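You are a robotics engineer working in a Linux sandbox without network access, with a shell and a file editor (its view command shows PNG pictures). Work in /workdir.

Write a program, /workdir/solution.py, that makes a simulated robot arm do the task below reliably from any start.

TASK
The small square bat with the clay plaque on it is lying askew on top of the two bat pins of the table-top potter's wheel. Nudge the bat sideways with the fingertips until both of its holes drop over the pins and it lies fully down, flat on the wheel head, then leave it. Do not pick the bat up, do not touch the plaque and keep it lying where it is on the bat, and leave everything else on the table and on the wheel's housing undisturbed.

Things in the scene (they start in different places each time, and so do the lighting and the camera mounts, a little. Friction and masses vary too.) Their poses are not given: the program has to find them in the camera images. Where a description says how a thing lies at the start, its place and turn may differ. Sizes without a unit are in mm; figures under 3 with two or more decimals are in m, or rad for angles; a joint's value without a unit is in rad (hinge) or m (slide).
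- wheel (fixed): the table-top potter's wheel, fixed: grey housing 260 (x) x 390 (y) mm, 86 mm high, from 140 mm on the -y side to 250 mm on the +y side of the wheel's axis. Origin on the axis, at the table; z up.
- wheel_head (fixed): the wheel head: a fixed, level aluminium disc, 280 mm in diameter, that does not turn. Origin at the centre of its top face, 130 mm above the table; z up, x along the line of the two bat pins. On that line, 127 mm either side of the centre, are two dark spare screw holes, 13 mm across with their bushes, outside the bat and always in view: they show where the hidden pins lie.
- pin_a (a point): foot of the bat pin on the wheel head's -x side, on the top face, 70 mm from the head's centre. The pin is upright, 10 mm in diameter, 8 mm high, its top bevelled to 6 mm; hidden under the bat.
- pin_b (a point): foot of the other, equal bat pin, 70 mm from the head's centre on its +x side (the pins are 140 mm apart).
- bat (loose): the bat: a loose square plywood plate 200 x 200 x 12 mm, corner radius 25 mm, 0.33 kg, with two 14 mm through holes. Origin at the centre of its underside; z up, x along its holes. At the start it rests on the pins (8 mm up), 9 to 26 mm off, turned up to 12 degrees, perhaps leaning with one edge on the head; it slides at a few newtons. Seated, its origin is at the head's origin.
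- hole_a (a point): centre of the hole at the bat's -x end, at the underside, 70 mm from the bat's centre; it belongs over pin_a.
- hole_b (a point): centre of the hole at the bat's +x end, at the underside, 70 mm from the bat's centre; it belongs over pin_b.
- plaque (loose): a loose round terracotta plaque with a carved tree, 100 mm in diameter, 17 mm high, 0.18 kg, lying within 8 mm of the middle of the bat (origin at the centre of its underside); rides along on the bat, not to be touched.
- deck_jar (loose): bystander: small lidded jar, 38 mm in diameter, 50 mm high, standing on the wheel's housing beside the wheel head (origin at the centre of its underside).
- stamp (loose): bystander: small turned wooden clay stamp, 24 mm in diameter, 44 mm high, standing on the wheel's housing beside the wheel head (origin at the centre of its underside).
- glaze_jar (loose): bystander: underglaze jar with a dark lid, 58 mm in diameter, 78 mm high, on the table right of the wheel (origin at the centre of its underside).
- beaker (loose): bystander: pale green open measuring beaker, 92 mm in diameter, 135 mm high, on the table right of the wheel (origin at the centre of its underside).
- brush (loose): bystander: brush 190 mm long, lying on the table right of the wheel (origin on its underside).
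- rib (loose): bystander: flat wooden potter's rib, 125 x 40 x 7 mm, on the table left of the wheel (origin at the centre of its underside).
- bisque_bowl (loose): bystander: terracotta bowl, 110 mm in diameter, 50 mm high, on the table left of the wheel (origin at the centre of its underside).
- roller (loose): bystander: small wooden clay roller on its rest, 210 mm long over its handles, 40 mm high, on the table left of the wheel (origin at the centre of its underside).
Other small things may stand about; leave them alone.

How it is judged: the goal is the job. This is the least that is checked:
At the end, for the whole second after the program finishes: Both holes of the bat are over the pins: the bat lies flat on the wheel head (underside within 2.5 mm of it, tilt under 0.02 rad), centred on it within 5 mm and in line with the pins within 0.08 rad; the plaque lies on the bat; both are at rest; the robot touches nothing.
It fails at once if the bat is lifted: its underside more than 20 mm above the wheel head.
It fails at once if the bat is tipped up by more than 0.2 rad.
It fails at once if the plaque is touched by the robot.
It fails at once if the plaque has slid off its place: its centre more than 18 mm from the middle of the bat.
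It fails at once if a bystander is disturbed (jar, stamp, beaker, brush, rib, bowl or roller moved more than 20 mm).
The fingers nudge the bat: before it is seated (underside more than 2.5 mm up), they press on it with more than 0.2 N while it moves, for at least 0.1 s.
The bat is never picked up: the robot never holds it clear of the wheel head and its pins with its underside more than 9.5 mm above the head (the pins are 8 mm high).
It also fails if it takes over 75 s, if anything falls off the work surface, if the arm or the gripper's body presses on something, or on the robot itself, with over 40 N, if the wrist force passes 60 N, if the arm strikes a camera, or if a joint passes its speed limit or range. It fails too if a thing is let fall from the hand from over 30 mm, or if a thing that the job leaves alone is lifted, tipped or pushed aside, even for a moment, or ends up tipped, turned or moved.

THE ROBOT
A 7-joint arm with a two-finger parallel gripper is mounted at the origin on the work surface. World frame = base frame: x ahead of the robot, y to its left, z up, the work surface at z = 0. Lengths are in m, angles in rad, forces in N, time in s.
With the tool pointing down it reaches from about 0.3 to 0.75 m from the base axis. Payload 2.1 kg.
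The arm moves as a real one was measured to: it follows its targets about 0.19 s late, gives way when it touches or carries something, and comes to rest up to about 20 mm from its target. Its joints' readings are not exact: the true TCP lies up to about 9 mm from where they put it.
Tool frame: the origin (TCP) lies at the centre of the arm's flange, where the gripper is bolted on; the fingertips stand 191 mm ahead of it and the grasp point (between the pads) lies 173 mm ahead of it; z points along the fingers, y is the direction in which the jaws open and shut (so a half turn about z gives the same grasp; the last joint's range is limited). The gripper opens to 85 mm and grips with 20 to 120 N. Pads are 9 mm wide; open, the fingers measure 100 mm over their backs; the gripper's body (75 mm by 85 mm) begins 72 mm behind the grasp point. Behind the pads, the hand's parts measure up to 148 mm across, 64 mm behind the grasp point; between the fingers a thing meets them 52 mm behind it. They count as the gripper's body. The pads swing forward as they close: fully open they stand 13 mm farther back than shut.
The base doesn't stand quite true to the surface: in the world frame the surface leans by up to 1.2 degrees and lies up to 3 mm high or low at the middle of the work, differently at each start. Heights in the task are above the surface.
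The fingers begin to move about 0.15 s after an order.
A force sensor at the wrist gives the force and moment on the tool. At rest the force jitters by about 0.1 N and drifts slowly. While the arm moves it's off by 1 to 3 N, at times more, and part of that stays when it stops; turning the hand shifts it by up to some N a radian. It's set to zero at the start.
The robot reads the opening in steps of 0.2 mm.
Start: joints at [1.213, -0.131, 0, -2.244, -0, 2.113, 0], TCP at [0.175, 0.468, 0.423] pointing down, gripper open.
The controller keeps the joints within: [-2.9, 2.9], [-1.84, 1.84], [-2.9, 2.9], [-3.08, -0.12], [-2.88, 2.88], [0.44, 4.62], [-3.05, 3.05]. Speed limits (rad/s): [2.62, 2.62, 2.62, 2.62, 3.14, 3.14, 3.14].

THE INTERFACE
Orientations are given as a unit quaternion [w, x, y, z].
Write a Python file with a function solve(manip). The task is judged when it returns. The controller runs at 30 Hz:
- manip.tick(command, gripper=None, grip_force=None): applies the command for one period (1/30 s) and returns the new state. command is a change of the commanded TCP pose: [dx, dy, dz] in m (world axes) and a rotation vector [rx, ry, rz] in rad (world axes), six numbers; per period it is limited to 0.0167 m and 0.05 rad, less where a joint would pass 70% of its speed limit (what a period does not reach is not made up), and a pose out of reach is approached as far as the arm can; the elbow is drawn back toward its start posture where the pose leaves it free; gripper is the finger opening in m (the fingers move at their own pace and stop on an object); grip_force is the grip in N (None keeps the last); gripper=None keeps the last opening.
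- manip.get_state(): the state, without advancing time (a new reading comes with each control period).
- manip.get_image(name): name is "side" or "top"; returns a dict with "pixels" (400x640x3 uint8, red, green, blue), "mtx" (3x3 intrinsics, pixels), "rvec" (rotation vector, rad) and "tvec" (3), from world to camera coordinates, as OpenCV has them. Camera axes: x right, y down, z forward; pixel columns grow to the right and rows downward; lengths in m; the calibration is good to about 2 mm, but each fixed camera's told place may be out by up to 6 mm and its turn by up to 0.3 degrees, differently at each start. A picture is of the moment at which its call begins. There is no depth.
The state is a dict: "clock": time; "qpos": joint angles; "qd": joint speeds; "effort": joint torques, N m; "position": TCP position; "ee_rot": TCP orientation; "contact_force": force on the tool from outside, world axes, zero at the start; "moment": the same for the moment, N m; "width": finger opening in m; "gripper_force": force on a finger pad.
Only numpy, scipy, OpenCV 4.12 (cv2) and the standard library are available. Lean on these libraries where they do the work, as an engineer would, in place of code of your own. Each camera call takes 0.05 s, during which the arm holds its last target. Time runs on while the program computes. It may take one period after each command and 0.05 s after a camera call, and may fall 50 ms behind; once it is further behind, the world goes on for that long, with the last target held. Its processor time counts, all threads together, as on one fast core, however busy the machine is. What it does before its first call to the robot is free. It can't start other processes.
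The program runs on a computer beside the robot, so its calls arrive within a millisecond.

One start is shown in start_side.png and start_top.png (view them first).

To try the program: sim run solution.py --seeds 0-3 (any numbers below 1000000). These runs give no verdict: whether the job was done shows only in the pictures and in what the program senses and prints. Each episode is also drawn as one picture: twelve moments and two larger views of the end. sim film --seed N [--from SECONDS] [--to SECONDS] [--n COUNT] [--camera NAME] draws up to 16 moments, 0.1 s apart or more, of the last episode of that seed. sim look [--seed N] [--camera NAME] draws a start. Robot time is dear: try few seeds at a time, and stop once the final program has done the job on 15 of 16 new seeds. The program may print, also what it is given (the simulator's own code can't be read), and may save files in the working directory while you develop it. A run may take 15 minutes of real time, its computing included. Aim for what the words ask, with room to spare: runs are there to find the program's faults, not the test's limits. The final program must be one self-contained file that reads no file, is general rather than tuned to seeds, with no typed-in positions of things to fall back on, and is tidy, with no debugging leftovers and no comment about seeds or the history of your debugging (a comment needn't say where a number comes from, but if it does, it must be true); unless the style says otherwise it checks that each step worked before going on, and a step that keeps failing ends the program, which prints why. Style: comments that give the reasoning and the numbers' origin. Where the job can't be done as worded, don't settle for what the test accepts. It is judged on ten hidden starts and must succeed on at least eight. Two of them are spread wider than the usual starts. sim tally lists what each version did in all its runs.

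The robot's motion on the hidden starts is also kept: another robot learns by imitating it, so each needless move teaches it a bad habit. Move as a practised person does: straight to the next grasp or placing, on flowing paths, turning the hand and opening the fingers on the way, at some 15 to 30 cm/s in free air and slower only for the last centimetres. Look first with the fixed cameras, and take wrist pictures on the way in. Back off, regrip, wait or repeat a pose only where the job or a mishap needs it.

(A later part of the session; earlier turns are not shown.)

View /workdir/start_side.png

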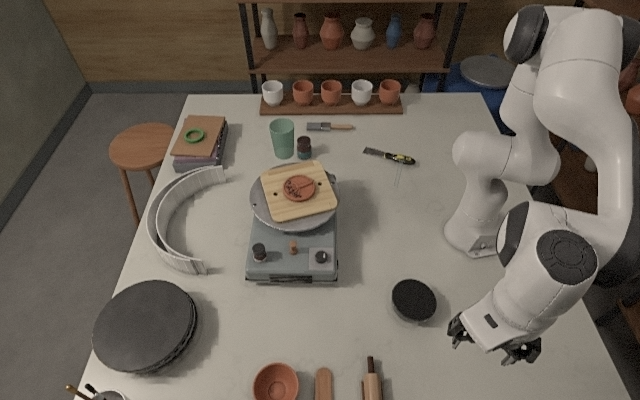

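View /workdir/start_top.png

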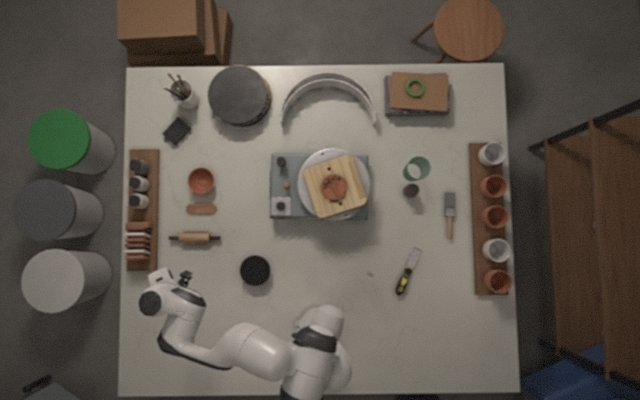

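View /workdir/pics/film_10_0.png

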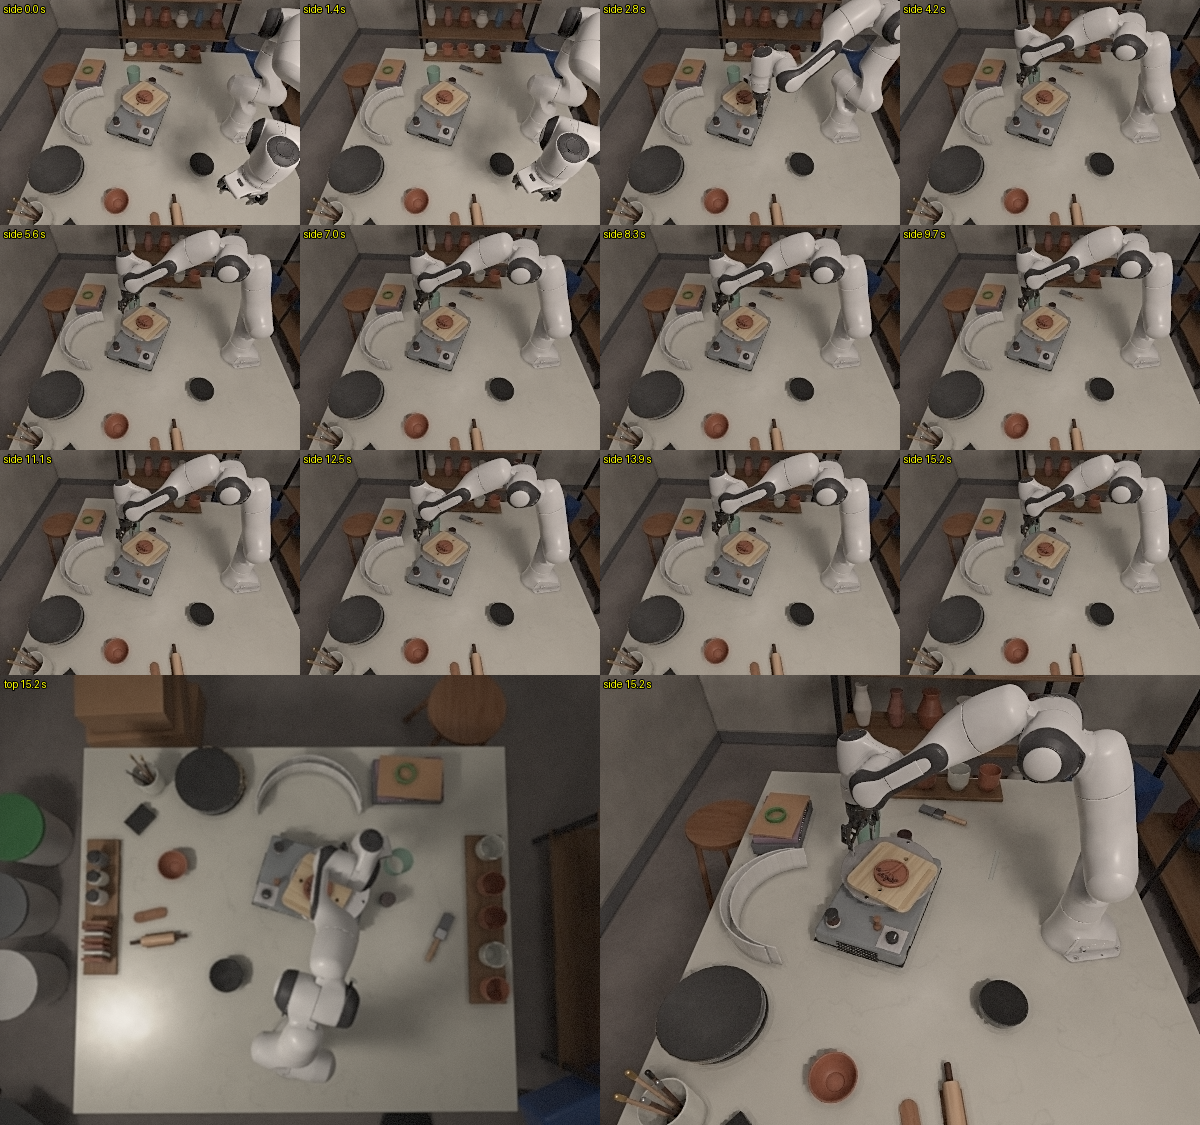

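```bash
cd /workdir; cat > dev/kin.py <<'E'
import numpy as np
from scipy.spatial.transform import Rotation
DH=[(0,.333,0),(0,0,-np.pi/2),(0,.316,np.pi/2),(.0825,0,np.pi/2),(-.0825,.384,-np.pi/2),(0,0,np.pi/2),(.088,0,np.pi/2)]
def frames(q):
    T=np.eye(4);F=[]
    for (a,d,al),t in zip(DH,q):
        ca,sa,c,s=np.cos(al),np.sin(al),np.cos(t),np.sin(t)
        T=T@np.array([[c,-s,0,a],[s*ca,c*ca,-sa,-d*sa],[s*sa,c*sa,ca,d*ca],[0,0,0,1]]);F.append(T)
    E=T.copy();E[:3,3]+=.107*T[:3,2];return F,E
def jac(q):
    F,E=frames(q);return np.array([np.r_[np.cross(f[:3,2],E[:3,3]-f[:3,3]),f[:3,2]] for f in F]).T
MASS=[4.97,.647,3.229,3.588,1.226,1.667,.736+1.1]
COM=[(.004,.002,-.048),(-.003,-.029,.003),(.028,.039,-.067),(-.053,.104,.027),(-.012,.041,-.038),(.06,-.014,-.011),(.004,-.002,.12)]
def mg(q):
    F,_=frames(q);M=np.eye(7)*.1;g=np.zeros(7)
    for i in range(7):
        c=F[i][:3,:3]@COM[i]+F[i][:3,3];J=np.zeros((3,7));W=np.zeros((3,7))
        for j in range(i+1):J[:,j]=np.cross(F[j][:3,2],c-F[j][:3,3]);W[:,j]=F[j][:3,2]
        M+=MASS[i]*J.T@J+.005*MASS[i]*W.T@W;g+=MASS[i]*9.81*J[2]
    return M,g
E
cat > dev/id.py <<'E'
import sys,pickle;sys.path.insert(0,'dev')
from kin import *
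np.set_printoptions(precision=3,suppress=True,linewidth=200)
L=pickle.load(open('data/e1.pkl','rb'))['L']
l=L[0];F,E=frames(l['qpos']);print(E[:3,3],l['position']);off=Rotation.from_matrix(E[:3,:3]).inv()*Rotation.from_quat(l['ee_rot'],scalar_first=True);print(off.as_rotvec())
t=np.array([l['clock'] for l in L]);q=np.array([l['qpos'] for l in L]);qd=np.array([l['qd'] for l in L]);ef=np.array([l['effort'] for l in L])
qt=[]
for l in L:
    z=l['qpos'].copy()
    for _ in range(4):
        E=frames(z)[1];e=np.r_[l['cmd']-E[:3,3],(Rotation.from_quat(l['cr'])*off.inv()*Rotation.from_matrix(E[:3,:3]).inv()).as_rotvec()];z+=np.linalg.pinv(jac(z))@e
    qt.append(z)
qt=np.array(qt);G=np.array([mg(a)[1] for a in q])
for i in list(range(0,100,4))+list(range(215,260,3)): print('%.2f'%t[i],(qt[i]-q[i])*1e3//1,qd[i],np.round(ef[i]-G[i],2))
print(np.diag(mg(q[200])[0]))
free=t<13.2
for j in range(7):
    best=None
    for d in np.arange(-.04,.15,.01):
        e=np.interp(t-d,t,qt[:,j])-q[:,j];mv=free&(abs(qd[:,j])>.02)
        if mv.sum()<10:continue
        A=np.c_[qd[:,j],np.sign(qd[:,j]),np.gradient(qd[:,j],t),np.ones(len(t))][mv];c=np.linalg.lstsq(A,e[mv])[0];r=np.std(A@c-e[mv])
        if best is None or r<best[0]:best=(r,d,c)
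    print(j,best)
E
python3 dev/id.py
```

```text
[0.175 0.468 0.421] [0.175 0.468 0.421]
[ 0. -0. -0.]
2.45 [-1. -1. -1. -1. -1.  0.  0.] [ 0.001 -0.001 -0.    -0.    -0.    -0.001 -0.   ] [-0.04 -0.47 -0.04 -0.24  0.07 -0.16 -0.02]
2.58 [ -4. -12.  -4. -14.  -1.   2.   3.] [-0.     0.001 -0.001 -0.001  0.     0.    -0.   ] [-0.35 -0.62 -0.36 -0.46  0.07 -0.19  0.05]
2.72 [-12. -37. -10. -42.  -3.   6.  11.] [ 0.    -0.    -0.042 -0.035  0.    -0.    -0.001] [-1.23 -1.75 -0.88 -0.8   0.04 -0.16  0.23]
2.85 [-20. -72. -17. -75.  -7.  12.  24.] [-0.007 -0.053 -0.108 -0.122  0.     0.     0.   ] [-2.09 -3.42 -0.86 -0.65 -0.03  0.02  0.44]
2.98 [ -29. -103.  -21. -102.  -14.   17.   38.] [-0.096 -0.188 -0.106 -0.243  0.     0.     0.035] [-2.04 -3.84 -0.81 -0.46 -0.22  0.17  0.53]
3.12 [ -37. -125.  -25. -121.  -24.   21.   47.] [-0.162 -0.317 -0.122 -0.346  0.     0.     0.063] [-1.82 -3.41 -0.59 -0.52 -0.55  0.23  0.51]
3.25 [ -48. -137.  -27. -131.  -36.   22.   52.] [-0.219 -0.403 -0.141 -0.416 -0.021 -0.     0.075] [-1.7  -2.85 -0.47 -0.59 -0.94  0.25  0.51]
3.38 [ -60. -144.  -30. -134.  -46.   20.   54.] [-0.277 -0.452 -0.161 -0.455 -0.092  0.001  0.093] [-1.65 -2.46 -0.39 -0.58 -0.9   0.22  0.5 ]
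3.52 [ -73. -146.  -34. -129.  -52.   14.   51.] [-0.345 -0.474 -0.183 -0.464 -0.132  0.001  0.082] [-1.63 -2.19 -0.33 -0.52 -0.89  0.11  0.49]
3.65 [ -87. -142.  -38. -119.  -59.    6.   46.] [-0.42  -0.474 -0.207 -0.444 -0.166 -0.     0.051] [-1.59 -1.95 -0.26 -0.44 -0.89 -0.09  0.49]
3.78 [ -99. -131.  -43. -103.  -64.   -3.   39.] [-0.494 -0.45  -0.229 -0.402 -0.196  0.     0.011] [-1.54 -1.67 -0.16 -0.39 -0.88 -0.35  0.49]
3.92 [-109. -113.  -48.  -82.  -68.   -9.   30.] [-0.56  -0.397 -0.249 -0.338 -0.222  0.001  0.001] [-1.44 -1.38 -0.04 -0.34 -0.87 -0.58  0.36]
4.05 [-113.  -87.  -53.  -59.  -69.  -12.   16.] [-0.605 -0.315 -0.26  -0.256 -0.238 -0.001  0.001] [-1.34 -1.09  0.05 -0.3  -0.86 -0.69  0.07]
4.18 [-110.  -56.  -60.  -34.  -68.   -9.   -1.] [-0.625 -0.206 -0.265 -0.159 -0.235 -0.     0.   ] [-1.25 -0.86  0.07 -0.25 -0.85 -0.62 -0.33]
4.32 [-101.  -23.  -66.  -11.  -64.    0.  -17.] [-0.62  -0.079 -0.261 -0.053 -0.201 -0.    -0.058] [-1.22 -0.71  0.04 -0.23 -0.83 -0.32 -0.61]
4.45 [-89.  10. -69.  11. -57.  14. -24.] [-0.597 -0.004 -0.255  0.002 -0.148  0.005 -0.137] [-1.18 -0.35  0.06  0.41 -0.86  0.28 -0.57]
4.58 [-72.  49. -67.  37. -47.  24. -25.] [-0.556  0.031 -0.24   0.006 -0.101  0.107 -0.152] [-0.99  0.95  0.19  1.45 -0.85  0.37 -0.57]
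4.72 [-53.  82. -63.  62. -36.  25. -25.] [-0.489  0.166 -0.205  0.104 -0.034  0.137 -0.156] [-0.88  1.29  0.27  1.77 -0.85  0.4  -0.56]
4.85 [-38.  98. -58.  74. -25.  23. -24.] [-0.41   0.291 -0.162  0.196 -0.001  0.139 -0.142] [-0.91  1.07  0.21  1.56 -0.67  0.36 -0.56]
4.98 [-24.  98. -52.  76. -12.  19. -25.] [-0.34   0.352 -0.12   0.237  0.     0.126 -0.113] [-0.99  0.66  0.18  1.4  -0.08  0.36 -0.55]
5.12 [-12.  87. -46.  70.   3.  14. -26.] [-0.286  0.348 -0.07   0.234  0.     0.103 -0.088] [-1.05  0.28  0.19  1.35  0.66  0.35 -0.55]
5.25 [ -4.  70. -37.  59.  12.   9. -27.] [-0.247  0.304 -0.006  0.204  0.091  0.074 -0.097] [-1.06  0.06  0.23  1.36  0.75  0.35 -0.55]
5.38 [  1.  48. -24.  43.  11.   5. -24.] [-0.174  0.233 -0.001  0.155  0.103  0.048 -0.093] [-1.21 -0.12  0.9   1.32  0.72  0.35 -0.54]
5.52 [  5.  27. -10.  27.   6.   1. -18.] [-0.136  0.14   0.041  0.085  0.087  0.023 -0.082] [-1.09 -0.26  1.95  1.31  0.72  0.36 -0.53]
5.65 [  6.  17.  -5.  20.   4.   1. -16.] [-0.137  0.058  0.132  0.023  0.076  0.007 -0.044] [-1.31 -0.1   1.6   1.5   0.72  0.4  -0.53]
10.02 [  3.  20.  -7.  10.   5.  16. -21.] [-0.02   0.018  0.017  0.     0.009  0.022 -0.007] [-1.68  0.51  1.12  0.82  0.72  0.42 -0.54]
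10.12 [  3.  21.  -8.   7.   5.  19. -21.] [-0.027  0.036  0.026  0.001  0.013  0.036 -0.01 ] [-1.66  0.52  1.11  0.53  0.73  0.42 -0.54]
10.22 [  2.  20.  -8.   4.   5.  21. -21.] [-0.03   0.05   0.029  0.     0.014  0.045 -0.012] [-1.66  0.42  1.09  0.34  0.72  0.42 -0.54]
10.32 [  2.  18.  -8.   1.   5.  23. -21.] [-0.03   0.057  0.028  0.001  0.015  0.049 -0.012] [-1.65  0.31  1.09  0.17  0.73  0.43 -0.53]
10.42 [  2.  16.  -7.  -2.   5.  24. -21.] [-0.029  0.057  0.027 -0.     0.014  0.049 -0.011] [-1.66  0.25  1.09 -0.01  0.72  0.43 -0.53]
10.52 [  2.  14.  -7.  -4.   5.  26. -21.] [-0.028  0.056  0.027  0.001  0.013  0.049 -0.011] [-1.66  0.23  1.08 -0.21  0.72  0.43 -0.54]
10.72 [  2.   8.  -7.  -7.   5.  24. -21.] [-0.013  0.034  0.013 -0.001  0.006  0.027 -0.004] [-1.68  0.03  1.09 -0.22  0.72  0.45 -0.54]
10.82 [  2.   9.  -7.  -9.   5.  27. -21.] [-0.019  0.025  0.018 -0.013  0.009  0.041 -0.007] [-1.68  0.29  1.09 -0.4   0.72  0.42 -0.54]
10.92 [  2.  10.  -7. -10.   5.  28. -21.] [-0.023  0.028  0.022 -0.024  0.01   0.054 -0.008] [-1.67  0.37  1.09 -0.4   0.72  0.43 -0.54]
11.02 [  2.  11.  -7.  -9.   5.  29. -21.] [-0.024  0.032  0.022 -0.028  0.011  0.061 -0.009] [-1.67  0.34  1.08 -0.34  0.72  0.42 -0.54]
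11.12 [  2.  11.  -7.  -9.   5.  29. -21.] [-0.023  0.036  0.022 -0.028  0.01   0.064 -0.007] [-1.67  0.28  1.08 -0.3   0.72  0.43 -0.54]
11.22 [  2.  11.  -7.  -9.   5.  29. -21.] [-0.023  0.039  0.022 -0.027  0.01   0.064 -0.008] [-1.67  0.25  1.08 -0.29  0.72  0.43 -0.54]
11.42 [  2.   7.  -7.  -6.   5.  23. -21.] [-0.015  0.036  0.015 -0.019  0.006  0.046 -0.005] [-1.67  0.04  1.06 -0.13  0.72  0.44 -0.54]
11.52 [  2.   8.  -7.  -8.   6.  25. -22.] [-0.012  0.025  0.011 -0.009  0.006  0.034 -0.004] [-1.69  0.16  1.09 -0.27  0.73  0.45 -0.53]
11.62 [  2.  10.  -7.  -9.   6.  28. -22.] [-0.016  0.023  0.017 -0.018  0.008  0.048 -0.005] [-1.68  0.36  1.08 -0.42  0.72  0.43 -0.55]
[0.906 1.458 1.012 1.208 0.13  0.166 0.109]
0 (np.float64(0.007174738762213417), np.float64(0.09000000000000002), array([ 0.101, -0.008,  0.032,  0.008]))
1 (np.float64(0.003315244597392904), np.float64(0.12000000000000002), array([ 0.144,  0.014,  0.006, -0.01 ]))
2 (np.float64(0.006623461086932175), np.float64(-0.04), array([ 0.161,  0.004, -0.021, -0.018]))
3 (np.float64(0.003408197267106125), np.float64(0.14000000000000004), array([0.145, 0.008, 0.003, 0.004]))
4 (np.float64(0.0022416464521700765), np.float64(-0.009999999999999995), array([ 0.148,  0.017,  0.003, -0.018]))
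5 (np.float64(0.0062221634991433085), np.float64(0.09000000000000002), array([-0.063,  0.011,  0.008,  0.011]))
6 (np.float64(0.002327620828826138), np.float64(-0.04), array([0.093, 0.031, 0.002, 0.014]))
```

```bash
cd /workdir; cat >> dev/id.py <<'E'
print('=====')
from scipy.optimize import least_squares
from scipy.linalg import null_space
J=np.array([jac(a) for a in q]);N=np.array([null_space(j)[:,0] for j in J])
KQ=np.array([40,30,50,25,35,25,10.]);DQ=np.array([4,6,5,5,3,2,1.])
def res(p):
    kx,kr,dx,dr,a,b,d,tau=p[:8]
    tt=np.arange(t[0],t[-1],.002);idx=np.clip(np.searchsorted(t-1/30,tt-d)-1,0,None)
    from scipy.signal import lfilter
    qq=np.stack([np.interp(tt-d,t-1/60,qt[:,j]) for j in range(7)],1);al=1-np.exp(-.002/max(tau,1e-4))
    qq=lfilter([al],[1,al-1],qq-qq[0],axis=0)+qq[0]
    e=np.stack([np.interp(t,tt,qq[:,j]) for j in range(7)],1)-q
    K=a*np.diag(KQ)+np.einsum('nij,i,nik->njk',J,np.r_[[kx]*3,[kr]*3],J);D=b*np.diag(DQ)+np.einsum('nij,i,nik->njk',J,np.r_[[dx]*3,[dr]*3],J)
    r=np.einsum('njk,nk->nj',K,e)-np.einsum('njk,nk->nj',D,qd)-(ef-G)+p[8:]
    v=np.einsum('njk,nk->nj',K,N);v/=np.linalg.norm(v,axis=1)[:,None];r-=v*np.sum(v*r,1)[:,None]
    return r.ravel()
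p0=np.r_[400,15,37,2,1,1,.02,.03,np.zeros(7)]
f=least_squares(res,p0,x_scale=np.r_[p0[:8],np.ones(7)],loss='soft_l1',f_scale=.3);print(f.x,np.std(f.fun.reshape(-1,7),0))
E
python3 dev/id.py | sed -n '/=====/,$p'
```

```text
=====
[403.722  14.666  39.174   1.954   0.987   0.961   0.068   0.03   -0.38   -0.08   -0.217  -0.103   0.117  -0.138  -0.025] [0.059 0.094 0.044 0.068 0.037 0.032 0.019]
```

```bash
cd /workdir; cat > dev/armsim.py <<'E'
from kin import *
KQ=np.array([40,30,50,25,35,25,10.]);DQ=np.array([4,6,5,5,3,2,1.])
KX=np.r_[[400]*3,[15]*3];DX=np.r_[[37]*3,[2]*3]
Q0=np.array([1.213,-.131,0,-2.244,0,2.113,0])
class Sim:
    def __init__(s,q=Q0,fr=np.array([1.0,1.15,.75,.9,.8,.45,.52]),bias=np.array([-.3,-.3,0,.3,0,0,0]),delay=.07):
        s.q=np.array(q,float);s.v=np.zeros(7);s.qt=s.q.copy();s.qf=s.q.copy();s.t=0;s.H=[(-9,s.q.copy())];s.fr=fr;s.bias=bias;s.delay=delay
        E=frames(s.q)[1];s.p=E[:3,3].copy();s.R=Rotation.from_matrix(E[:3,:3])
    def run(s,T):
        J=jac(s.q);M=mg(s.q)[0];K=np.diag(KQ)+J.T@(KX[:,None]*J);D=np.diag(DQ)+J.T@(DX[:,None]*J)
        n=round(T*300);h=T/n;A=M/h+D
        for _ in range(n):
            s.t+=h
            while len(s.H)>1 and s.H[1][0]<=s.t-s.delay:s.H.pop(0)
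            s.qf+=(s.H[0][1]-s.qf)*h/.03
            b=M@s.v/h+K@(s.qf-s.q)+s.bias;v=s.v
            for it in range(4):
                for j in range(7):
                    r=b[j]-A[j]@v+A[j,j]*v[j];v[j]=np.sign(r)*max(0,abs(r)-s.fr[j])/A[j,j]
            s.q+=h*v
    def tick(s,c,gripper=None):
        s.p=s.p+c[:3];s.R=Rotation.from_rotvec(c[3:])*s.R
        for _ in range(2):
            E=frames(s.qt)[1];J=jac(s.qt);P=np.linalg.pinv(J)
            s.qt=s.qt+P@np.r_[s.p-E[:3,3],(s.R*Rotation.from_matrix(E[:3,:3]).inv()).as_rotvec()]+.01*(np.eye(7)-P@J)@(Q0-s.qt)
        s.H.append((s.t,s.qt.copy()));s.run(1/30);return s.get_state()
    def get_image(s,n):s.run(.05)
    def get_state(s):
        E=frames(s.q)[1];return dict(clock=s.t,qpos=s.q.copy(),qd=s.v.copy(),position=E[:3,3],ee_rot=Rotation.from_matrix(E[:3,:3]).as_quat(scalar_first=True))
E
cat > dev/tune.py <<'E'
import sys,pickle;sys.path.insert(0,'dev')
from armsim import *
np.set_printoptions(precision=1,suppress=True,linewidth=200)
if len(sys.argv)>1:
    L=pickle.load(open('data/e1.pkl','rb'))['L'];m=Sim();m.run(2.4)
    for i,l in enumerate(L[:480]):
        while m.t<l['clock']-.06:m.get_image('')
        s=m.tick(np.r_[l['cmd']-m.p,(Rotation.from_quat(l['cr'])*m.R.inv()).as_rotvec()])
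        if i%15==0:print(l['tag'],(s['position']-l['cmd'])*1e3,(l['position']-l['cmd'])*1e3)
    sys.exit()
T=np.array([0,0,.178]);down=lambda yaw:Rotation.from_euler('xz',[np.pi,yaw]);rot=lambda s:Rotation.from_quat(s['ee_rot'],scalar_first=True)
FR=np.array([1.0,1.15,.75,.9,.8,.45,.52])
def trial(a):
    kp,ki,ff,lag,dly,seed=a
    g=np.random.default_rng(seed);p=np.array([g.uniform(.38,.72),g.uniform(-.2,.2),.135]);yaw=g.uniform(-1,1);a=g.uniform(0,6.3)
    q=Q0.copy()
    for _ in range(30):
        E=frames(q)[1];q+=.5*np.linalg.pinv(jac(q))@np.r_[p+[0,0,.178+.05]-E[:3,3],(down(yaw)*Rotation.from_matrix(E[:3,:3]).inv()).as_rotvec()]
    m=Sim(q,FR*g.uniform(.75,1.25,7));I=np.zeros(6);ref=np.r_[p+[0,0,.05],yaw];H=[];tl=0;out=[];k=0;P=m.p.copy();R=m.R;vf=np.zeros(4)
    while m.t<4:
        s=m.get_state();t=s['clock'];dt=t-tl;tl=t
        if t<1.2:u=t/1.2;v=np.array([0,0,-.05*6*u*(1-u)/1.2,0])
        elif t<2:v=np.r_[.025*np.cos(a),.025*np.sin(a),0,0]
        elif t<3.5:v=np.r_[.015*np.cos(a+.5*(t-2)),.015*np.sin(a+.5*(t-2)),0,.08]
        else:v=np.zeros(4)
        ref=ref+v*dt;H.append(np.r_[t,ref]);h=np.array(H);old=np.array([np.interp(t-dly,h[:,0],h[:,j]) for j in range(1,5)])
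        e=np.r_[old[:3]-s['position']-rot(s).apply(T),(down(old[3])*rot(s).inv()).as_rotvec()]
        I+=ki*e*dt;tw=np.r_[v[:3],0,0,v[3]]
        J=jac(s['qpos']);K=np.diag(KQ)+J.T@(KX[:,None]*J)
        Jt=J.copy();Jt[:3]+=np.cross(J[3:].T,rot(s).apply(T)).T
        qd=np.linalg.pinv(Jt)@(tw+2*e);f=Jt@np.linalg.solve(K,FR*np.tanh(qd/.015))
        u=kp*e+I+lag*tw+ff*f
        r=Rotation.from_rotvec(u[3:])*down(ref[3]);pc=ref[:3]+u[:3]-r.apply(T)
        m.tick(np.r_[pc-m.p,(r*m.R.inv()).as_rotvec()]);k+=1
        if t>1.2 and k%3==0:m.get_image('')
        if t>1:out.append(e)
    e=np.array(out)*1e3;return np.r_[np.hypot(e[:,0],e[:,1]).mean(),np.hypot(e[:,0],e[:,1]).max(),abs(e[:,2]).mean(),abs(e[:,2]).max(),abs(e[:,5]).max(),abs(e[:,3:5]).max()]
from multiprocessing import Pool
with Pool(4) as P:
  for c in [(0,0,0,.1,.1),(.5,2,0,.1,.1),(1,4,0,.1,.1),(1.5,5,0,.1,.1),(2,6,0,.1,.1),(3,10,0,.1,.1),(.5,2,.5,.1,.1),(.5,2,.8,.1,.1),(.7,3,.7,.1,.1),(1,3,.7,.1,.1),(.3,3,.7,.1,.1),(.7,3,.7,.05,.15),(.5,2,1,.1,.1)]:
    r=np.array(P.map(trial,[c+(s,) for s in range(8)]));print(c,r.mean(0),r.max(0))
E
export OMP_NUM_THREADS=1 OPENBLAS_NUM_THREADS=1; python3 dev/tune.py x; python3 dev/tune.py
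```

```text
fly [-0.1  0.2  1.8] [-0.1  0.2 -0. ]
fly [-9.  36.5  1. ] [-9.  36.  -3.5]
fly [-11.7  56.8   3.5] [-10.6  57.6  -0.4]
fly [-11.8  59.6   4.1] [-10.8  60.6   0.9]
fly [-15.5  51.    4.7] [-15.4  52.7   2. ]
fly [-23.9  35.    6.9] [-23.3  36.7   2.9]
hold [-9.1  8.8  3.8] [-9.8  8.6 -0.8]
hold [-5.2  3.9  2.8] [-5.6  3.2 -1.8]
close [-5.3  3.7  2.8] [-5.6  3.  -1.4]
close [-5.3  3.4  2.8] [-5.5  2.9 -1.3]
close [-5.3  3.2  2.9] [-5.4  2.9 -1.3]
close [-5.4  3.   2.9] [-5.3  2.9 -1.2]
close [-5.4  2.9  2.9] [-5.3  2.9 -1.2]
close [-5.4  2.8  2.9] [-5.3  2.8 -1.2]
down [-5.4  2.7  3.6] [-5.3  2.8 -0.4]
down [-3.1  2.8  9.8] [-3.   2.3  5. ]
down [-0.4  3.2 11.3] [-0.3  1.6  5.9]
down [-0.5  2.8 10.2] [-0.3  1.6  4.8]
down [-0.6  2.3 11.2] [-0.4  1.7  6. ]
down [-0.7  1.8 11.4] [-0.3  1.7  6.2]
down [-0.7  1.2 11.3] [-0.2  1.7  6.1]
touch [-0.8  0.8  6.5] [-0.2  1.7  6.4]
up [-0.8  0.8  2.6] [-0.2  1.7  2.5]
up [-0.8  0.8 -1.9] [-0.2  1.7 -2. ]
up [ 0.1  0.4 -5.3] [-0.2  1.8 -6.4]
up [ 0.6 -0.2 -6. ] [-0.1  1.7 -9.5]
lifted [ 0.6 -0.3 -4. ] [ 0.   1.7 -7.7]
push [-4.2 -1.2 -1.7] [-4.3  2.3 -5.2]
push [-9.  -1.8  1.8] [-9.9  2.7 -3.6]
push [-8.5 -0.4  2.7] [-9.2  2.6 -3.6]
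push [-9.2  0.4  2.8] [-10.8   2.1  -2.6]
push [-8.2  0.7  3. ] [-14.9   1.6  -2.6]
(0, 0, 0, 0.1, 0.1) [ 4.8  7.   3.1  6.3 24.8 12.2] [ 6.3  9.9  5.   7.7 29.8 15.5]
(0.5, 2, 0, 0.1, 0.1) [ 1.4  4.5  0.8  3.  13.4  9.9] [ 1.9  6.1  1.2  5.2 23.8 12.9]
(1, 4, 0, 0.1, 0.1) [ 1.9  4.8  1.3  4.2 13.3 11. ] [ 3.7  6.9  1.7  5.4 29.  18.1]
(1.5, 5, 0, 0.1, 0.1) [ 7.1 20.3  3.2  8.2 26.3 24.4] [24.6 98.6  4.7 10.2 77.1 75.1]
(2, 6, 0, 0.1, 0.1) [ 134.7 1056.8   87.   792.9 2145.6 2363. ] [ 306.1 1501.8  143.9 1080.6 3027.1 2960.9]
(3, 10, 0, 0.1, 0.1) [ 507.3 1366.1  258.7 1019.  2684.6 2881.4] [ 605.6 1564.7  276.5 1126.1 2861.6 3052.2]
(0.5, 2, 0.5, 0.1, 0.1) [1.  3.4 0.7 2.4 9.6 5.7] [ 1.2  4.8  1.2  4.8 17.1  9.9]
(0.5, 2, 0.8, 0.1, 0.1) [0.9 3.1 0.6 2.1 6.4 5.5] [ 1.6  4.5  1.2  5.3 13.6 10.6]
(0.7, 3, 0.7, 0.1, 0.1) [1.1 3.3 0.7 2.3 7.3 5.9] [ 2.4  5.3  1.3  5.5 16.9 10.4]
(1, 3, 0.7, 0.1, 0.1) [1.6 3.9 0.9 3.2 8.4 6.3] [ 4.1  9.   1.6  5.8 21.1  9.5]
(0.3, 3, 0.7, 0.1, 0.1) [1.  3.3 0.8 2.8 7.5 6.3] [ 1.5  4.6  1.5  6.  15.2  9.6]
(0.7, 3, 0.7, 0.05, 0.15) [1.  3.1 0.6 2.1 6.7 5.4] [ 2.4  5.3  1.2  5.2 12.5 10. ]
(0.5, 2, 1, 0.1, 0.1) [1.  3.3 0.6 2.3 5.7 6. ] [ 2.   5.4  1.3  6.  10.9 13.1]
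```

```bash
cd /workdir; cat > dev/plan.py <<'E'
import numpy as np
PIN_X,BAT_HALF,BAT_CORNER=.07,.1,.025
PINS=np.array([[-PIN_X,0],[PIN_X,0]])
SPAN,TIP_R=.0925,.005
GRIP_MU=.6
CAUGHT=.003
def unit(v): return v/np.maximum(np.linalg.norm(v,axis=-1,keepdims=True),1e-12)
def left(v): return v[...,::-1]*[-1,1]
def cross2(a,b): return a[...,0]*b[...,1]-a[...,1]*b[...,0]
def spin(v,a): return v*np.cos(a)+left(v)*np.sin(a)
def nearest_edge(flat,points):
    local=spin(points-flat[:2],-flat[2]);core=np.clip(local,BAT_CORNER-BAT_HALF,BAT_HALF-BAT_CORNER)
    out=unit(local-core)
    return spin(core+BAT_CORNER*out,flat[2])+flat[:2],spin(out,flat[2])
def holes(flat): return spin(PINS,flat[2])+flat[:2]
def placings(flat):
    a=np.arange(720)*np.pi/360
    p,n=nearest_edge(flat,flat[:2]+.14*np.c_[np.cos(a),np.sin(a)]);ring=p+TIP_R*n
    first=np.arange(0,720,6);ahead=(first[:,None]+np.arange(180))%720
    second=ahead[np.arange(len(first)),abs(np.linalg.norm(ring[ahead]-ring[first,None],axis=2)-SPAN).argmin(1)]
    return np.stack([ring[first],ring[second]],1)
def lever(flat,tips,k):
    p,n=nearest_edge(flat,tips);r=p-holes(flat)[k]
    return (np.sign(flat[2])*cross2(r,n)+.25*abs(cross2(r,left(n)))).max(-1)
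def margins(flat,tips,centre,shift,rot):
    edge=np.array([flat[0],np.sign(flat[1])*BAT_HALF+flat[1]]);le=abs(flat[1])/(BAT_HALF+abs(flat[1]))
    sup=np.r_[PINS,[edge]];load=np.r_[(1-le)*(.5+np.array([-1,1])*flat[0]/(2*PIN_X)),le]
    f=load[:,None]*unit(shift[:,None]+rot[:,None,None]*left(sup-centre[:,None]))
    need=unit(np.c_[f.sum(1),cross2(sup-flat[:2],f).sum(1)/BAT_HALF])
    p,n=nearest_edge(flat,tips)
    push=np.concatenate([-n+s*GRIP_MU*left(n) for s in(-1,1)],1)
    rays=np.dstack([push,cross2(np.tile(p,(1,2,1))-flat[:2],push)/BAT_HALF])
    i,j=np.nonzero(1-np.eye(4));faces=unit(np.cross(rays[:,i],rays[:,j]))
    bounds=(faces@rays.transpose(0,2,1)).min(2)>-1e-6
    return np.where(bounds[...,None],faces@need.T,1).min(1)
def best_moves(flat,tips,caught):
    """for each placing: score, hole, shift, rot"""
    h=holes(flat)
    if caught is not None:
        l=lever(flat,tips,caught);n=len(tips)
        return np.minimum(l/.3-.08,.25),np.full(n,caught),np.zeros((n,2)),np.full(n,-flat[2])
    rest=np.r_[np.linspace(0,1,9)*flat[2],flat[2]+np.sign(flat[2])*np.array([.015,.03,.06]),-np.sign(flat[2])*np.array([.015,.03,.06])]
    k=np.repeat([0,1],len(rest));rest=np.tile(rest,2);rot=rest-flat[2];shift=(PINS-h)[k]
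    m=margins(flat,tips,h[k],shift,rot)
    lev=np.stack([lever(flat,tips,0),lever(flat,tips,1)],1)[:,k]
    more=(abs(rest)>.012)&((lev<LEV)|(rest*flat[2]<0))
    score=np.minimum(m,CAP)+.15*m-MORE*more-REST*abs(rest)
    b=score.argmax(1);return score[np.arange(len(tips)),b],k[b],shift[b],rot[b]
LEV,CAP,MORE,REST=.035,.12,.15,.4
E
cat > dev/psim.py <<'E'
import sys;sys.path.insert(0,'dev')
import plan
from plan import *
def fingers(h): return h[:2]+np.outer([-.5,.5],[np.cos(h[2]),np.sin(h[2])])*SPAN
class W:
    def __init__(s,g,wide):
        a=g.uniform(0,6.283);r=g.uniform(.009,.026*wide)
        s.b=np.array([r*np.cos(a),r*np.sin(a),g.uniform(-.21,.21)*wide]);s.mu=g.uniform(*MU);s.c=[False,False];s.g=g;s.v=np.zeros(3);s.me=g.uniform(.7,1.6);s.com=g.normal(0,.002,2);s.F=0
    def step(s,f0,f1):
        b=s.b;h=holes(b)
        for k in(0,1):
            if np.linalg.norm(h[k]-PINS[k])<.0038:s.c[k]=True
        com=b[:2]+s.com+s.dist
        e=np.array([-np.sign(com[1])*np.sign(b[2])*.06+b[0],np.sign(com[1])*.1+b[1]]);le=abs(com[1]/e[1])
        xx=(com[0]-le*e[0])/(1-le);sup=np.r_[PINS,[e]];load=np.r_[(1-le)*(.5+np.array([-1,1])*xx/.14),le*s.me]
        Js=np.array([[[1,0,-(p-b[:2])[1]],[0,1,(p-b[:2])[0]]] for p in sup])
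        p,n=nearest_edge(b,f0);gap=np.sum((f0-p)*n,1)-TIP_R;t=left(n);df=f1-f0
        Jc=np.array([[[1,0,-(q-b[:2])[1]],[0,1,(q-b[:2])[0]]] for q in p]);v=s.v;K=3000.
        Jh=np.array([[[1,0,-(q-b[:2])[1]],[0,1,(q-b[:2])[0]]] for q in h])
        fn=s.fn
        for it in range(12):
            w=load/np.maximum(np.linalg.norm(Js@v,axis=1),2e-6);A=np.einsum('i,ijk,ijl->kl',w,Js,Js);r=np.zeros(3)
            for i in(0,1):
                jn=n[i]@Jc[i];pen=-(gap[i]+n[i]@df[i]-jn@v);fn[i]=.5*fn[i]+.5*K*max(pen,0)
                if pen>0:A+=K*np.outer(jn,jn);r+=K*jn*(gap[i]+n[i]@df[i])
                jt=t[i]@Jc[i];ww=s.mu*fn[i]/max(abs(t[i]@df[i]-jt@v),2e-6);A+=ww*np.outer(jt,jt);r+=ww*jt*(t[i]@df[i])
                if s.c[i]:
                    d=h[i]-PINS[i];u=unit(d);j=u@Jh[i];ex=np.linalg.norm(d)-.002
                    if ex+j@v>0:A+=K*np.outer(j,j);r-=K*j*min(ex,.001+.2*ex)
            v=np.linalg.solve(A,r)
        s.v=v;s.b=b+v;s.F=fn.sum()
def episode(seed):
    g=np.random.default_rng(seed);w=W(g,1.25 if seed%5==0 else 1);bias=g.normal(0,[.0006,.0006,.003]);b0=w.b.copy();tr=[]
    see=lambda:w.b+bias+g.normal(0,[.0003,.0003,.002])
    def caught(b,F=0):
        d=np.linalg.norm(holes(b)-PINS,axis=1);k=d.argmin()
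        return k if d[k]<CAUGHT or w.c[k] else None
    for stroke in range(1,6):
        b=see();P=placings(b);sc=best_moves(b,P,caught(b))[0];sc=np.convolve(np.r_[sc[-1:],sc,sc[:1]],[1/3]*3,'valid')
        sc-=np.maximum(np.linalg.norm(P,axis=2).max(1)-.14,0)*RAD
        i=sc.argmax();tips=P[i];d=tips[1]-tips[0];off=g.normal(0,.002,2);w.dist=g.normal(0,.008,2);w.fn=np.zeros(2)
        out=unit(nearest_edge(b,tips)[1].sum(0));hand=np.r_[tips.mean(0)+out*.008,np.arctan2(d[1],d[0])]
        for _ in range(20):
            h1=hand-np.r_[out*.0004,0];w.step(fingers(hand)+off,fingers(h1)+off);hand=h1
        why='time'
        for it in range(60):
            if all(w.c):return stroke,sc[i],b0,tr+[it]
            b=see();c=caught(b);s,k,sh,rot=[a[0] for a in best_moves(b,fingers(hand)[None],c)]
            if s<QUIT or (c is not None and s<-.03):why='quit';break
            if w.F>9:why='jam';break
            h=holes(b)[k];goal=np.r_[h+sh+spin(hand[:2]-h,rot),hand[2]+rot];dist=np.linalg.norm(fingers(goal)-fingers(hand),axis=1).max()
            st=np.clip(.3*dist,.001,.0025);dh=(goal-hand)*st/max(dist,1e-6)+g.normal(0,[.0003,.0003,.002]);n=int(st/.0004)+1
            for _ in range(n):
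                h1=hand+dh/n;w.step(fingers(hand)+off,fingers(h1)+off);hand=h1
        tr.append((why,round(sc[i],2),np.round((holes(w.b)-PINS)*1e3).ravel().tolist()))
    return 9,0,b0,tr
MU=(.5,1.1);QUIT=-.45;RAD=3
if __name__=='__main__':
    for a in sys.argv[1:]:exec(a)
    from multiprocessing import Pool
    with Pool(4) as P:R=P.map(episode,range(240))
    print(sys.argv[1:],np.bincount([r[0] for r in R]),'iters',np.mean([r[3][-1] for r in R if r[0]==1]))
    if len(sys.argv)==1:
        for r in R:
            if r[0]>1:print(r[0],np.round(r[2]*1e3),r[3])
E
export OMP_NUM_THREADS=1 OPENBLAS_NUM_THREADS=1; time python3 dev/psim.py
```

```text
[] [  0 221  15   4] iters 13.402714932126697
3 [ 10. -10.  43.] [('quit', np.float64(0.15), [3.0, 18.0, 2.0, 0.0]), ('quit', np.float64(0.25), [2.0, 3.0, 2.0, -2.0]), 0]
2 [ 16. -18. 131.] [('quit', np.float64(0.15), [3.0, 6.0, 3.0, -1.0]), 1]
2 [ 10.  16. -52.] [('quit', np.float64(0.16), [2.0, -11.0, 1.0, 1.0]), 8]
2 [  -6.   -8. -202.] [('quit', np.float64(0.13), [7.0, 33.0, 2.0, -7.0]), 13]
2 [-12.  14. -45.] [('quit', np.float64(0.16), [2.0, 4.0, 2.0, 4.0]), 1]
3 [ -1.  -9. 202.] [('quit', np.float64(-0.02), [-0.0, -4.0, -1.0, 8.0]), ('quit', np.float64(0.11), [-2.0, -0.0, -2.0, 4.0]), 1]
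3 [  -1.   -9. -243.] [('quit', np.float64(-0.02), [-0.0, 9.0, -4.0, -24.0]), ('quit', np.float64(0.09), [8.0, 26.0, 2.0, -15.0]), 19]
2 [ -7. -15.   8.] [('quit', np.float64(0.15), [-2.0, -1.0, -3.0, 17.0]), 13]
2 [  11.  -18. -119.] [('quit', np.float64(0.16), [2.0, 5.0, 2.0, -1.0]), 1]
2 [  12.  -16. -160.] [('quit', np.float64(0.14), [3.0, 14.0, 2.0, -1.0]), 8]
2 [ 7. 10.  3.] [('quit', np.float64(0.16), [2.0, -6.0, 1.0, 2.0]), 4]
2 [-12. -15.  14.] [('quit', np.float64(0.15), [-2.0, -0.0, -3.0, 11.0]), 4]
2 [-12. -21. 109.] [('quit', np.float64(0.16), [0.0, -3.0, -0.0, 9.0]), 6]
2 [  -2.  -26. -209.] [('quit', np.float64(0.14), [-4.0, -4.0, -4.0, -10.0]), 6]
2 [-22.  13.   2.] [('quit', np.float64(0.15), [-3.0, 2.0, -4.0, -6.0]), 6]
2 [-12. -14. 100.] [('quit', np.float64(0.14), [-1.0, -1.0, -1.0, 7.0]), 5]
3 [ 10.  -6. 181.] [('quit', np.float64(0.14), [-2.0, -7.0, -7.0, 32.0]), ('quit', np.float64(-0.02), [2.0, -16.0, 1.0, 4.0]), 10]
2 [   1.  -10. -209.] [('quit', np.float64(-0.02), [1.0, 12.0, 1.0, -2.0]), 4]
2 [-18. -10.  22.] [('quit', np.float64(0.15), [-4.0, -1.0, -4.0, 1.0]), 0]

real	0m16.680s
user	0m55.368s
sys	0m0.584s
```

```bash
cd /workdir; cat > dev/capfit.py <<'E'
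import sys,pickle;sys.path.insert(0,'dev')
from vision import *
from scipy.optimize import minimize
np.set_printoptions(precision=2,suppress=True,linewidth=200)
d=pickle.load(open('data/e1.pkl','rb'));x=d['x'];V=[]
for j in (0,2,8,9,20,21):
    _,s,a,b=d['I'][j];side,top=Camera([a]),Camera([b]);top.centre+=x[12:15];side.centre+=x[15:18];V.append((s,top,side))
for j in range(8):
    e=pickle.load(open(f'data/s{j}.pkl','rb'));top,side=Camera(e['top']),Camera(e['side']);survey(top,side);V.append((e['state'],top,side))
A=np.arange(36)*np.pi/18;RING=np.c_[np.cos(A),np.sin(A),0*A]
def ring(s,p,dr=0):
    R=Rotation.from_quat(s['ee_rot'],scalar_first=True).as_matrix()@turn(-s['qpos'][6])
    return s['position']+(p[:3]+(p[3]+dr)*RING@turn(0,p[4],p[5]).T)@R.T
def find(cam,s,p):
    uv=cam.project(ring(s,p));n=unit(np.roll(uv,1,0)-np.roll(uv,-1,0))[:,::-1]*[1,-1];n*=np.sign(np.sum(n*(uv-uv.mean(0)),1))[:,None]
    t=np.arange(-14,14.1,.25);g=np.dstack(np.meshgrid(t,t)).reshape(-1,1,2)
    sc=(sample(cam.grey,uv+g+n)-sample(cam.grey,uv+g-n)).mean(1);return g[sc.argmax(),0],sc.max(),uv,n
p=np.array([0.003,0,-.178,.031,0,.17])
for it in range(3):
  for sg in ([1,-1] if it==0 else [1]):
    q=p*[1,1,1,1,1,sg];print(sg,np.mean([find(c,s,q)[1] for s,*cs in V for c in cs]))
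    if sg==1 or np.mean([find(c,s,q)[1] for s,*cs in V for c in cs])>best:best=np.mean([find(c,s,q)[1] for s,*cs in V for c in cs]);pb=q
  p=pb;obs=[]
  for i,(s,*cs) in enumerate(V):
    for c in cs:
        sh,sc,uv,n=find(c,s,p);t=np.arange(-2.5,2.6,.25);pr=sample(c.grey,(uv+sh)[:,None]+t[:,None]*n[:,None]);o,st=peaks(cv2.GaussianBlur(np.gradient(pr,axis=1),(9,1),2));obs.append((i,c,s,uv+sh+.25*o[:,None]*n,n,st>.4*st.max()))
  def res(z):
    o=z[6:].reshape(-1,3);return np.r_[np.concatenate([np.sum((c.project(ring(s,z[:6])+o[i])-uv)*n,1)*w for i,c,s,uv,n,w in obs])/.3,(o*np.r_[[.4]*6,[1]*8][:,None]).ravel()/.005]
  f=least_squares(res,np.r_[p,np.zeros(3*len(V))],x_scale=.01,loss='soft_l1');p=f.x[:6];print(p*1e3,np.std(f.fun)*.3)
print(f.x[6:].reshape(-1,3)*1e3)
tiles=[]
for i,c,s,uv,n,w in obs[4:6]+obs[12:22]:
    m=uv.mean(0);h=20 if c.told[2]>1.5 else 35;k=400/(2*h);o=m-h
    t=cv2.warpAffine(c.rgb,np.array([[k,0,-k*o[0]],[0,k,-k*o[1]]]),(400,400),flags=cv2.INTER_CUBIC).clip(0,255).astype(np.uint8)[...,::-1].copy()
    for u in c.project(ring(s,p)+f.x[6:].reshape(-1,3)[i]):cv2.circle(t,tuple(np.round((u-o)*k).astype(int)),2,(0,0,255),-1)
    tiles.append(t)
cv2.imwrite('/tmp/z.png',cv2.vconcat([cv2.hconcat(tiles[i:i+4]) for i in range(0,12,4)]))
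E
python3 dev/capfit.py
```

View /tmp/z.png

```text
1 52.754128
-1 54.557957
[   1.5     1.26 -177.64   33.32   17.59 -195.34] 0.2833980761307659
1 72.29987
[   1.68    1.1  -177.31   33.71   28.28 -211.73] 0.3503267307855265
1 76.043846
[   1.72    1.06 -177.21   33.76   24.12 -216.91] 0.37969025754407665
[[ 5.53  5.13  1.96]
 [ 5.62  5.35  2.06]
 [ 5.3   5.25  2.46]
 [ 5.07  5.2   2.3 ]
 [ 5.13  4.9   2.03]
 [ 5.32  4.73  1.63]
 [ 4.31 -0.49  1.97]
 [-3.15  1.08 -3.81]
 [ 7.11  1.39  2.88]
 [-1.03 -1.88 -2.1 ]
 [ 2.63 -1.57  2.48]
 [ 1.27 -1.16  2.36]
 [-2.21 -0.44 -3.68]
 [-1.48 -2.69 -3.3 ]]
```

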